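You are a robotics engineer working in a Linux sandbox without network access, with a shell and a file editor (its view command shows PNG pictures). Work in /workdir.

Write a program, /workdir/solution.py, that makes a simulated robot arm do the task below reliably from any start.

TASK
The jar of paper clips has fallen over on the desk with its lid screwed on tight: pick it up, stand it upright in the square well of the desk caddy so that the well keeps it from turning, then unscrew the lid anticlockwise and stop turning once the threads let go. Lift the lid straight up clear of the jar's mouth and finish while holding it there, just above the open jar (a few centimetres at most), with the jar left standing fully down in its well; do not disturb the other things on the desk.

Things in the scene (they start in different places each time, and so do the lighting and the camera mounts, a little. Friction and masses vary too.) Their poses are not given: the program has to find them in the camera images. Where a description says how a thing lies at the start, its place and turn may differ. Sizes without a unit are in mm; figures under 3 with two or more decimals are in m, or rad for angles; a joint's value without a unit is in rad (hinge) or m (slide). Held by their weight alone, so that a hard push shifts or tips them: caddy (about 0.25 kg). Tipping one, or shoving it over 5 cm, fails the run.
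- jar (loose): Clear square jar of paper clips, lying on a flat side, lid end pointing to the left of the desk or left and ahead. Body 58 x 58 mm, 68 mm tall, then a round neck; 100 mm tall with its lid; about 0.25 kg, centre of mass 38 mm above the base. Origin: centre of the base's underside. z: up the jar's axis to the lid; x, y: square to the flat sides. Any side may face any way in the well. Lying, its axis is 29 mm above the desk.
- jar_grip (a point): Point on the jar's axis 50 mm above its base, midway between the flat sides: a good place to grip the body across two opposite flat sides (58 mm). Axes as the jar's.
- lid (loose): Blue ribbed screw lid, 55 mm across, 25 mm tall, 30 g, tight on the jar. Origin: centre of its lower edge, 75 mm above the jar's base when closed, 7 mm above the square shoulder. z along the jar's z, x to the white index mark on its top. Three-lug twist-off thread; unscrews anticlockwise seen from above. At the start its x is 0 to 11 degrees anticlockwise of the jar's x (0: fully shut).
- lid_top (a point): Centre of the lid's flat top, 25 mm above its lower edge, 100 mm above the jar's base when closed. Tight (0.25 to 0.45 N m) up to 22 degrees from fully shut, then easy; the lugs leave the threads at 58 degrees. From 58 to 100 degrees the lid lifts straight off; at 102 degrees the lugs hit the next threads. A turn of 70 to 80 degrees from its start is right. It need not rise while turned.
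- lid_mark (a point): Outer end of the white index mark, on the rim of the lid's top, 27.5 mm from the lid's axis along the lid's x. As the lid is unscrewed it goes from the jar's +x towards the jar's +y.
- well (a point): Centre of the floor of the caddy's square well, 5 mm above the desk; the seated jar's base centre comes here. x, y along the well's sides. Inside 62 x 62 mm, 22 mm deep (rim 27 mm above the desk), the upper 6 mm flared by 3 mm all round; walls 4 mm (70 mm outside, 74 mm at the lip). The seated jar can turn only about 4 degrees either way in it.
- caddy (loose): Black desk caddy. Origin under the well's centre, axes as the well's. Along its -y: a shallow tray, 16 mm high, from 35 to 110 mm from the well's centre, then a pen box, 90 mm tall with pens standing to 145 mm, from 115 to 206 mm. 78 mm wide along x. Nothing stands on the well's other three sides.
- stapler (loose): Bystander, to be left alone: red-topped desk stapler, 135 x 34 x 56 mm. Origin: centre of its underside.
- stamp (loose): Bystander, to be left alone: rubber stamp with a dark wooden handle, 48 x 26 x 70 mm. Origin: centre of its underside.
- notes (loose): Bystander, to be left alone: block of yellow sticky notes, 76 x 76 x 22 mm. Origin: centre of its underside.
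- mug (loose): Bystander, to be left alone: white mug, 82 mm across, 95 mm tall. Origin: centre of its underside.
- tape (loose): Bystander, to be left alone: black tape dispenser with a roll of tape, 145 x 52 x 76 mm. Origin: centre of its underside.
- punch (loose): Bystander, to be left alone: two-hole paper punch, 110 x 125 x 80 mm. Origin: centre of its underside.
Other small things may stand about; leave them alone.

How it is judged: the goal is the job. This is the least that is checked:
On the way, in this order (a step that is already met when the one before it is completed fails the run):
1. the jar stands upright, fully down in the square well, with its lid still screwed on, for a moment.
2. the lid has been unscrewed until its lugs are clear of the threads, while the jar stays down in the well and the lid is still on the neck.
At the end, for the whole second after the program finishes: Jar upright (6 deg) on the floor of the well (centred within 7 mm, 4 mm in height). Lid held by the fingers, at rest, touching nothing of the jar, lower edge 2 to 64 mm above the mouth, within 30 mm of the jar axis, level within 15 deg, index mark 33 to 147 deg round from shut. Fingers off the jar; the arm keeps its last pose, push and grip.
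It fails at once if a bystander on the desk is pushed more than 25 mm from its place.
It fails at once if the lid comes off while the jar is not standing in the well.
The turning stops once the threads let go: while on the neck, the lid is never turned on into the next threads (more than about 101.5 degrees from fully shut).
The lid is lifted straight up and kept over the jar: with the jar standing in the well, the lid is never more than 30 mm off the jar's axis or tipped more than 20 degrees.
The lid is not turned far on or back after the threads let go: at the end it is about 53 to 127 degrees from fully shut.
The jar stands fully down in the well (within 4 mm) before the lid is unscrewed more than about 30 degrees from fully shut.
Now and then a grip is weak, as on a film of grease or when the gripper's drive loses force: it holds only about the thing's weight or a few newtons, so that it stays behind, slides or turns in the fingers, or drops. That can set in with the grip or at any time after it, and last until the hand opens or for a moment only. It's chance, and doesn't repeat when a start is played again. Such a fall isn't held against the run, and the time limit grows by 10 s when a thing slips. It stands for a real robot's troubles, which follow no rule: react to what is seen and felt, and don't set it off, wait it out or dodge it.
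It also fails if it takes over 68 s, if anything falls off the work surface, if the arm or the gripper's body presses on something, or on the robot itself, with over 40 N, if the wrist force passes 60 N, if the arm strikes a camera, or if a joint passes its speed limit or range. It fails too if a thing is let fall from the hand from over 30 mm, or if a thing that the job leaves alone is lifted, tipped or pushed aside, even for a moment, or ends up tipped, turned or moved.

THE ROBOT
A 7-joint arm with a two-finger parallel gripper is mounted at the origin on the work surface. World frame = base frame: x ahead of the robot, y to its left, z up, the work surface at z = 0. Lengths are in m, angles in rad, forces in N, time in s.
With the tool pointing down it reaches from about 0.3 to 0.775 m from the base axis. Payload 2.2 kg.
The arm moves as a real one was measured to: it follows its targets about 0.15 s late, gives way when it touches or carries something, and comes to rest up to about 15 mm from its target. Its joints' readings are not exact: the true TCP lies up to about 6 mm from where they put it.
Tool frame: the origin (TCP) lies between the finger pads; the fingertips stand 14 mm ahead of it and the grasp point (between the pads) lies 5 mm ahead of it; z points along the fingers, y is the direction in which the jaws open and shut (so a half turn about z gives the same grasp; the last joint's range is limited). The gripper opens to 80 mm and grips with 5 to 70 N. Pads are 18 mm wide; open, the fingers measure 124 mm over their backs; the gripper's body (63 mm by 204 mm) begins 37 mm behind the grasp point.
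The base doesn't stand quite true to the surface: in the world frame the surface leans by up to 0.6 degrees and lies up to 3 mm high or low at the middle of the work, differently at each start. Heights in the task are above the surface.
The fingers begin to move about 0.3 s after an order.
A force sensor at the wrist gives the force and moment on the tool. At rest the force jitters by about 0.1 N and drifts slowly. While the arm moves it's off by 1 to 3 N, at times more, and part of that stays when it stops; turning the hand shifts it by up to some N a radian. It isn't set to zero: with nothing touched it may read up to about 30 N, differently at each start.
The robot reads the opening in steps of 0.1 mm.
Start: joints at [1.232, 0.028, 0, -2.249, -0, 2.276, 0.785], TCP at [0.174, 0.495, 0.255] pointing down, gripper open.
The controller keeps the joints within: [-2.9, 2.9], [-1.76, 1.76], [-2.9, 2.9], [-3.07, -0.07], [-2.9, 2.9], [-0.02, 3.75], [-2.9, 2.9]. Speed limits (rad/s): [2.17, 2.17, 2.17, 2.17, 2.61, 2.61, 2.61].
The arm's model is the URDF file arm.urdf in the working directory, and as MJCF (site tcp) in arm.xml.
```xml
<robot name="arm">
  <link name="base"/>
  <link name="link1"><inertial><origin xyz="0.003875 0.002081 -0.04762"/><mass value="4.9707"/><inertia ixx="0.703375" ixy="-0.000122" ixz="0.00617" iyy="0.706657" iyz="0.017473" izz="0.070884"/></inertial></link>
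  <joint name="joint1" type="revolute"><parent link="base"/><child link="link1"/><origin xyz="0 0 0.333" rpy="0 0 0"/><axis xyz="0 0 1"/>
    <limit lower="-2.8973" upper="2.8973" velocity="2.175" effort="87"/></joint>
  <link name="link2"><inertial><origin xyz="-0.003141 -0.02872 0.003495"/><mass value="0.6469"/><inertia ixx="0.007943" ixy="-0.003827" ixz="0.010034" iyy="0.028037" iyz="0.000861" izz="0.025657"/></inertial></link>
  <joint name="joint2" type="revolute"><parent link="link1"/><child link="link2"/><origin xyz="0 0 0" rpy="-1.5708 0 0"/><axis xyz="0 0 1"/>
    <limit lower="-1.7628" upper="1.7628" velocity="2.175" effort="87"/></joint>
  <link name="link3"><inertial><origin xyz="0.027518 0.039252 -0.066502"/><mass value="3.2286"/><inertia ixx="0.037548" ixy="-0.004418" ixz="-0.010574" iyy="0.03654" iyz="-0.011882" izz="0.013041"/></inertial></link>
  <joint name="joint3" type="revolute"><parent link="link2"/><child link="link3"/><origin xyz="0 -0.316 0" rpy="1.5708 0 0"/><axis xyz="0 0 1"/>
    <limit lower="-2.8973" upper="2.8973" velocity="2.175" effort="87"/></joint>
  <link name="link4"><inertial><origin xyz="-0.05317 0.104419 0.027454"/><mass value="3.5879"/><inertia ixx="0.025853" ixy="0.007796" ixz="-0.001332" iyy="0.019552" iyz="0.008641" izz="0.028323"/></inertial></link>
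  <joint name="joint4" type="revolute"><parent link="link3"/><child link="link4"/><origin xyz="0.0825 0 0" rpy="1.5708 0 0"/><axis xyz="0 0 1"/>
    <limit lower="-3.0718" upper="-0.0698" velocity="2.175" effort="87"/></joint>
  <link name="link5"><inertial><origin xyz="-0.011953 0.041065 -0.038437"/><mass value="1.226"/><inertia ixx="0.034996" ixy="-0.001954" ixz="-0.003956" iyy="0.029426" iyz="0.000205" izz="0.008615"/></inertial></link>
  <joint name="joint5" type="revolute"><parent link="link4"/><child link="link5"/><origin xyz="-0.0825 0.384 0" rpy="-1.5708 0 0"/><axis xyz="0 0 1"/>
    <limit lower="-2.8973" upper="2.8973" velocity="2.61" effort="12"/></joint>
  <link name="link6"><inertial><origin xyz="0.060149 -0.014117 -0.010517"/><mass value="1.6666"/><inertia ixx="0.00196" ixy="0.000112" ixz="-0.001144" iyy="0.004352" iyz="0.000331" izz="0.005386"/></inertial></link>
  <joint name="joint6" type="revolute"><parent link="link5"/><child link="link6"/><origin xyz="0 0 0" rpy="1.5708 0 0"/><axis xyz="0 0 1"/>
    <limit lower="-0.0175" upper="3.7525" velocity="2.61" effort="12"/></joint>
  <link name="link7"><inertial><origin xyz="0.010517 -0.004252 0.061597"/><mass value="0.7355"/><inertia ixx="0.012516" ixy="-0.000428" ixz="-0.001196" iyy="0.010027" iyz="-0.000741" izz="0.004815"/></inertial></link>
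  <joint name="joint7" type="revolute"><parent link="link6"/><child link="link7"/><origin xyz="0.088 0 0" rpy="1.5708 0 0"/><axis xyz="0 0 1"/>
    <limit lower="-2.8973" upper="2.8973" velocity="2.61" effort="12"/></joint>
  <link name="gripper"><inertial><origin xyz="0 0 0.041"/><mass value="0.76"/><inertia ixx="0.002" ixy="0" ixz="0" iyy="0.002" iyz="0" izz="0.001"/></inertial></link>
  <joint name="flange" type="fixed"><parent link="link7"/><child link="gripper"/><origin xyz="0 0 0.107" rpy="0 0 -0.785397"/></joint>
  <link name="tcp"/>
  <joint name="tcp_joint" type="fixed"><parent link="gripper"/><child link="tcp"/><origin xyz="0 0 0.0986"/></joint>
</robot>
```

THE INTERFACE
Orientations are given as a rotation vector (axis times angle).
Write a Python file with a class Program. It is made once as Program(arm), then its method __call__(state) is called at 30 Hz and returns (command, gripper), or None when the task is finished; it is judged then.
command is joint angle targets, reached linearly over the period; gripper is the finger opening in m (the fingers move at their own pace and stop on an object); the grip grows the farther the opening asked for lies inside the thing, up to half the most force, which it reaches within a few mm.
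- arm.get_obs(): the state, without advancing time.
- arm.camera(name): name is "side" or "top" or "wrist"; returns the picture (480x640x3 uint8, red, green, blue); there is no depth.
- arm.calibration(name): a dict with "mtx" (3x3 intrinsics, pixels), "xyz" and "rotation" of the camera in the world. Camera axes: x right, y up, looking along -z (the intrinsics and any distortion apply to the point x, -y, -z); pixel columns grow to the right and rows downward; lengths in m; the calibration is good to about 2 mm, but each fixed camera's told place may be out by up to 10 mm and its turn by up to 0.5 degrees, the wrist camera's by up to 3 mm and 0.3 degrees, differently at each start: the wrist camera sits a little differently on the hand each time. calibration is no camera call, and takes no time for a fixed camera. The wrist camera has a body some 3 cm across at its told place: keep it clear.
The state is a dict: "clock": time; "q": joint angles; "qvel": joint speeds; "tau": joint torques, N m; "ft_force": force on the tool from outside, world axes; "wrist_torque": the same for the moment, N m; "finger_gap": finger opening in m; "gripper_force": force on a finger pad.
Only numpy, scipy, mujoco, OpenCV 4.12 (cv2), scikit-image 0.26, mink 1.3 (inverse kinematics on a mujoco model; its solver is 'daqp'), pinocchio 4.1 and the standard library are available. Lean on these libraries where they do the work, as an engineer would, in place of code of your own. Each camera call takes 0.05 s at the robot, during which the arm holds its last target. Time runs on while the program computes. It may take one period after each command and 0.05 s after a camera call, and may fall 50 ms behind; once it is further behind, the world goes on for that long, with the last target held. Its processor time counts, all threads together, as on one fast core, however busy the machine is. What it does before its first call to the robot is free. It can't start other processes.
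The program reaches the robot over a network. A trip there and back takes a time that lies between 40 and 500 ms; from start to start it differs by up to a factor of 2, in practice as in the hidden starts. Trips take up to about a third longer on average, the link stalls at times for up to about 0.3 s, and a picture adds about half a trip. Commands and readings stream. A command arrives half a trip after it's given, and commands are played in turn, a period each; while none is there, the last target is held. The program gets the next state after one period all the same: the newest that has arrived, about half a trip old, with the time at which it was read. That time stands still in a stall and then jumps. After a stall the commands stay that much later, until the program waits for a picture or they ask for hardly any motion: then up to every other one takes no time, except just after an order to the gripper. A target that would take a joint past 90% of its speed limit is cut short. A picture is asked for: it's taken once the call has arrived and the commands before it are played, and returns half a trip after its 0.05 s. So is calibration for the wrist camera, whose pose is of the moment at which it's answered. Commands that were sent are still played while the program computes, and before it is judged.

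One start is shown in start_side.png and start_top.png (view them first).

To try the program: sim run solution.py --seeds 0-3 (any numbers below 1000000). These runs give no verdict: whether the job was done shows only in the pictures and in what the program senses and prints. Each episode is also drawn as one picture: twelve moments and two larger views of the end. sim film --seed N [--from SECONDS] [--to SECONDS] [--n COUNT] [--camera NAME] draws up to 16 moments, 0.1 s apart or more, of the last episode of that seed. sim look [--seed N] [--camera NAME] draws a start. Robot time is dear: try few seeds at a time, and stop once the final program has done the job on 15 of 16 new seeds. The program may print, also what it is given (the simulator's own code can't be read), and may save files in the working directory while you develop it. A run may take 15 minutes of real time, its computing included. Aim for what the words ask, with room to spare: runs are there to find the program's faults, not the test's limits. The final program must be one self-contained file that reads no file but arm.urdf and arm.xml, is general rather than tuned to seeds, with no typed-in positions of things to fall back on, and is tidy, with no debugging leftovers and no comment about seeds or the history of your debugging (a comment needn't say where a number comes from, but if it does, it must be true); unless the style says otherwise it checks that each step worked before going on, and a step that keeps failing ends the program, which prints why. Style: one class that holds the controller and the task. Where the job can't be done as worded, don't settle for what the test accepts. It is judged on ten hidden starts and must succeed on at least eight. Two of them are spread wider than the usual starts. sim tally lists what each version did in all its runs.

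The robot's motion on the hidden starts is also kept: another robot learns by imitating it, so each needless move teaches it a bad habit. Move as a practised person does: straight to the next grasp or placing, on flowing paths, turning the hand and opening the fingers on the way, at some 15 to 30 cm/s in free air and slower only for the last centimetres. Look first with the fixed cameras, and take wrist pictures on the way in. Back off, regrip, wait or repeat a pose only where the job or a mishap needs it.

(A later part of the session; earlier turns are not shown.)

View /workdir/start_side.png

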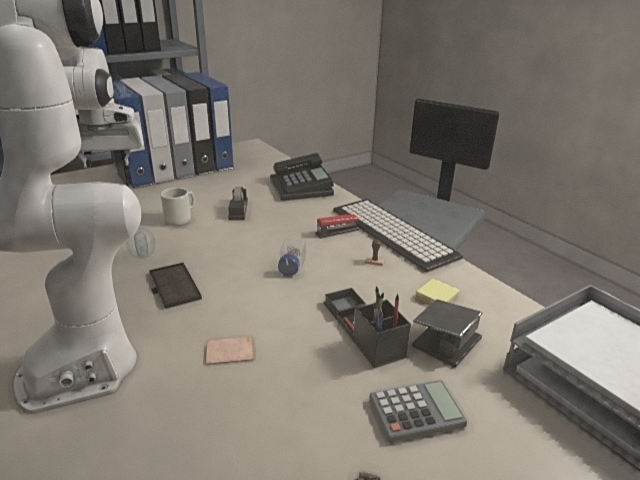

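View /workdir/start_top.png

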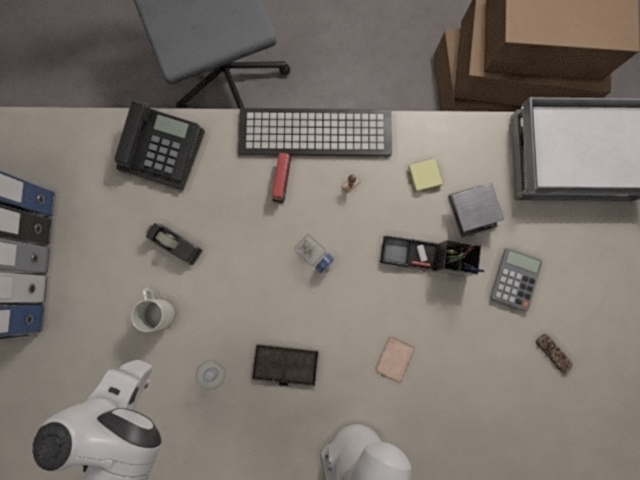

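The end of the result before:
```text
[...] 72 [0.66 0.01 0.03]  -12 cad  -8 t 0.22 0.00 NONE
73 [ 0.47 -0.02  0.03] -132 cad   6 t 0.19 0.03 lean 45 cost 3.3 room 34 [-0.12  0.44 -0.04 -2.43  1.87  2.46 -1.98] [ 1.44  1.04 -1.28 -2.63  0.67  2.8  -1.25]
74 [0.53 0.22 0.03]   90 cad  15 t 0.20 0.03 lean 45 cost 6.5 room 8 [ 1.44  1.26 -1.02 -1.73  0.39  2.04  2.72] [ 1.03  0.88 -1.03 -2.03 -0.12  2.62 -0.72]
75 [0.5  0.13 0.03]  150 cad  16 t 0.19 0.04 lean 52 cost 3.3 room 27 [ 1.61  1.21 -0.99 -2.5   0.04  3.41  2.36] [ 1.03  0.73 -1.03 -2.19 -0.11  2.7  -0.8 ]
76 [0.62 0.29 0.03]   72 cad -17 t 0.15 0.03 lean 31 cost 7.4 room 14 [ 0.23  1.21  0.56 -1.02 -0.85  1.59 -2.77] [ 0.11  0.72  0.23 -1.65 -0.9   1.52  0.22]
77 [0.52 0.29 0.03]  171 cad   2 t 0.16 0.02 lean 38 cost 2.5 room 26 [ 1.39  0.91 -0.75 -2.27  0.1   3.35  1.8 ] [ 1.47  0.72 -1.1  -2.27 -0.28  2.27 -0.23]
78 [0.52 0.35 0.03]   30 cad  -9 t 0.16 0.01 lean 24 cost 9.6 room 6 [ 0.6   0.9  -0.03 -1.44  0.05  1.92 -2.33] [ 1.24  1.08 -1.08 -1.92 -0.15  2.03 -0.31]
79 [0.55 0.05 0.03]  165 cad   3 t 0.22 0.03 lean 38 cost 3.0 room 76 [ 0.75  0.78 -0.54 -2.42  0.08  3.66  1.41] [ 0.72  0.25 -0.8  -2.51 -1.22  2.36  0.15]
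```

View /workdir/m.png

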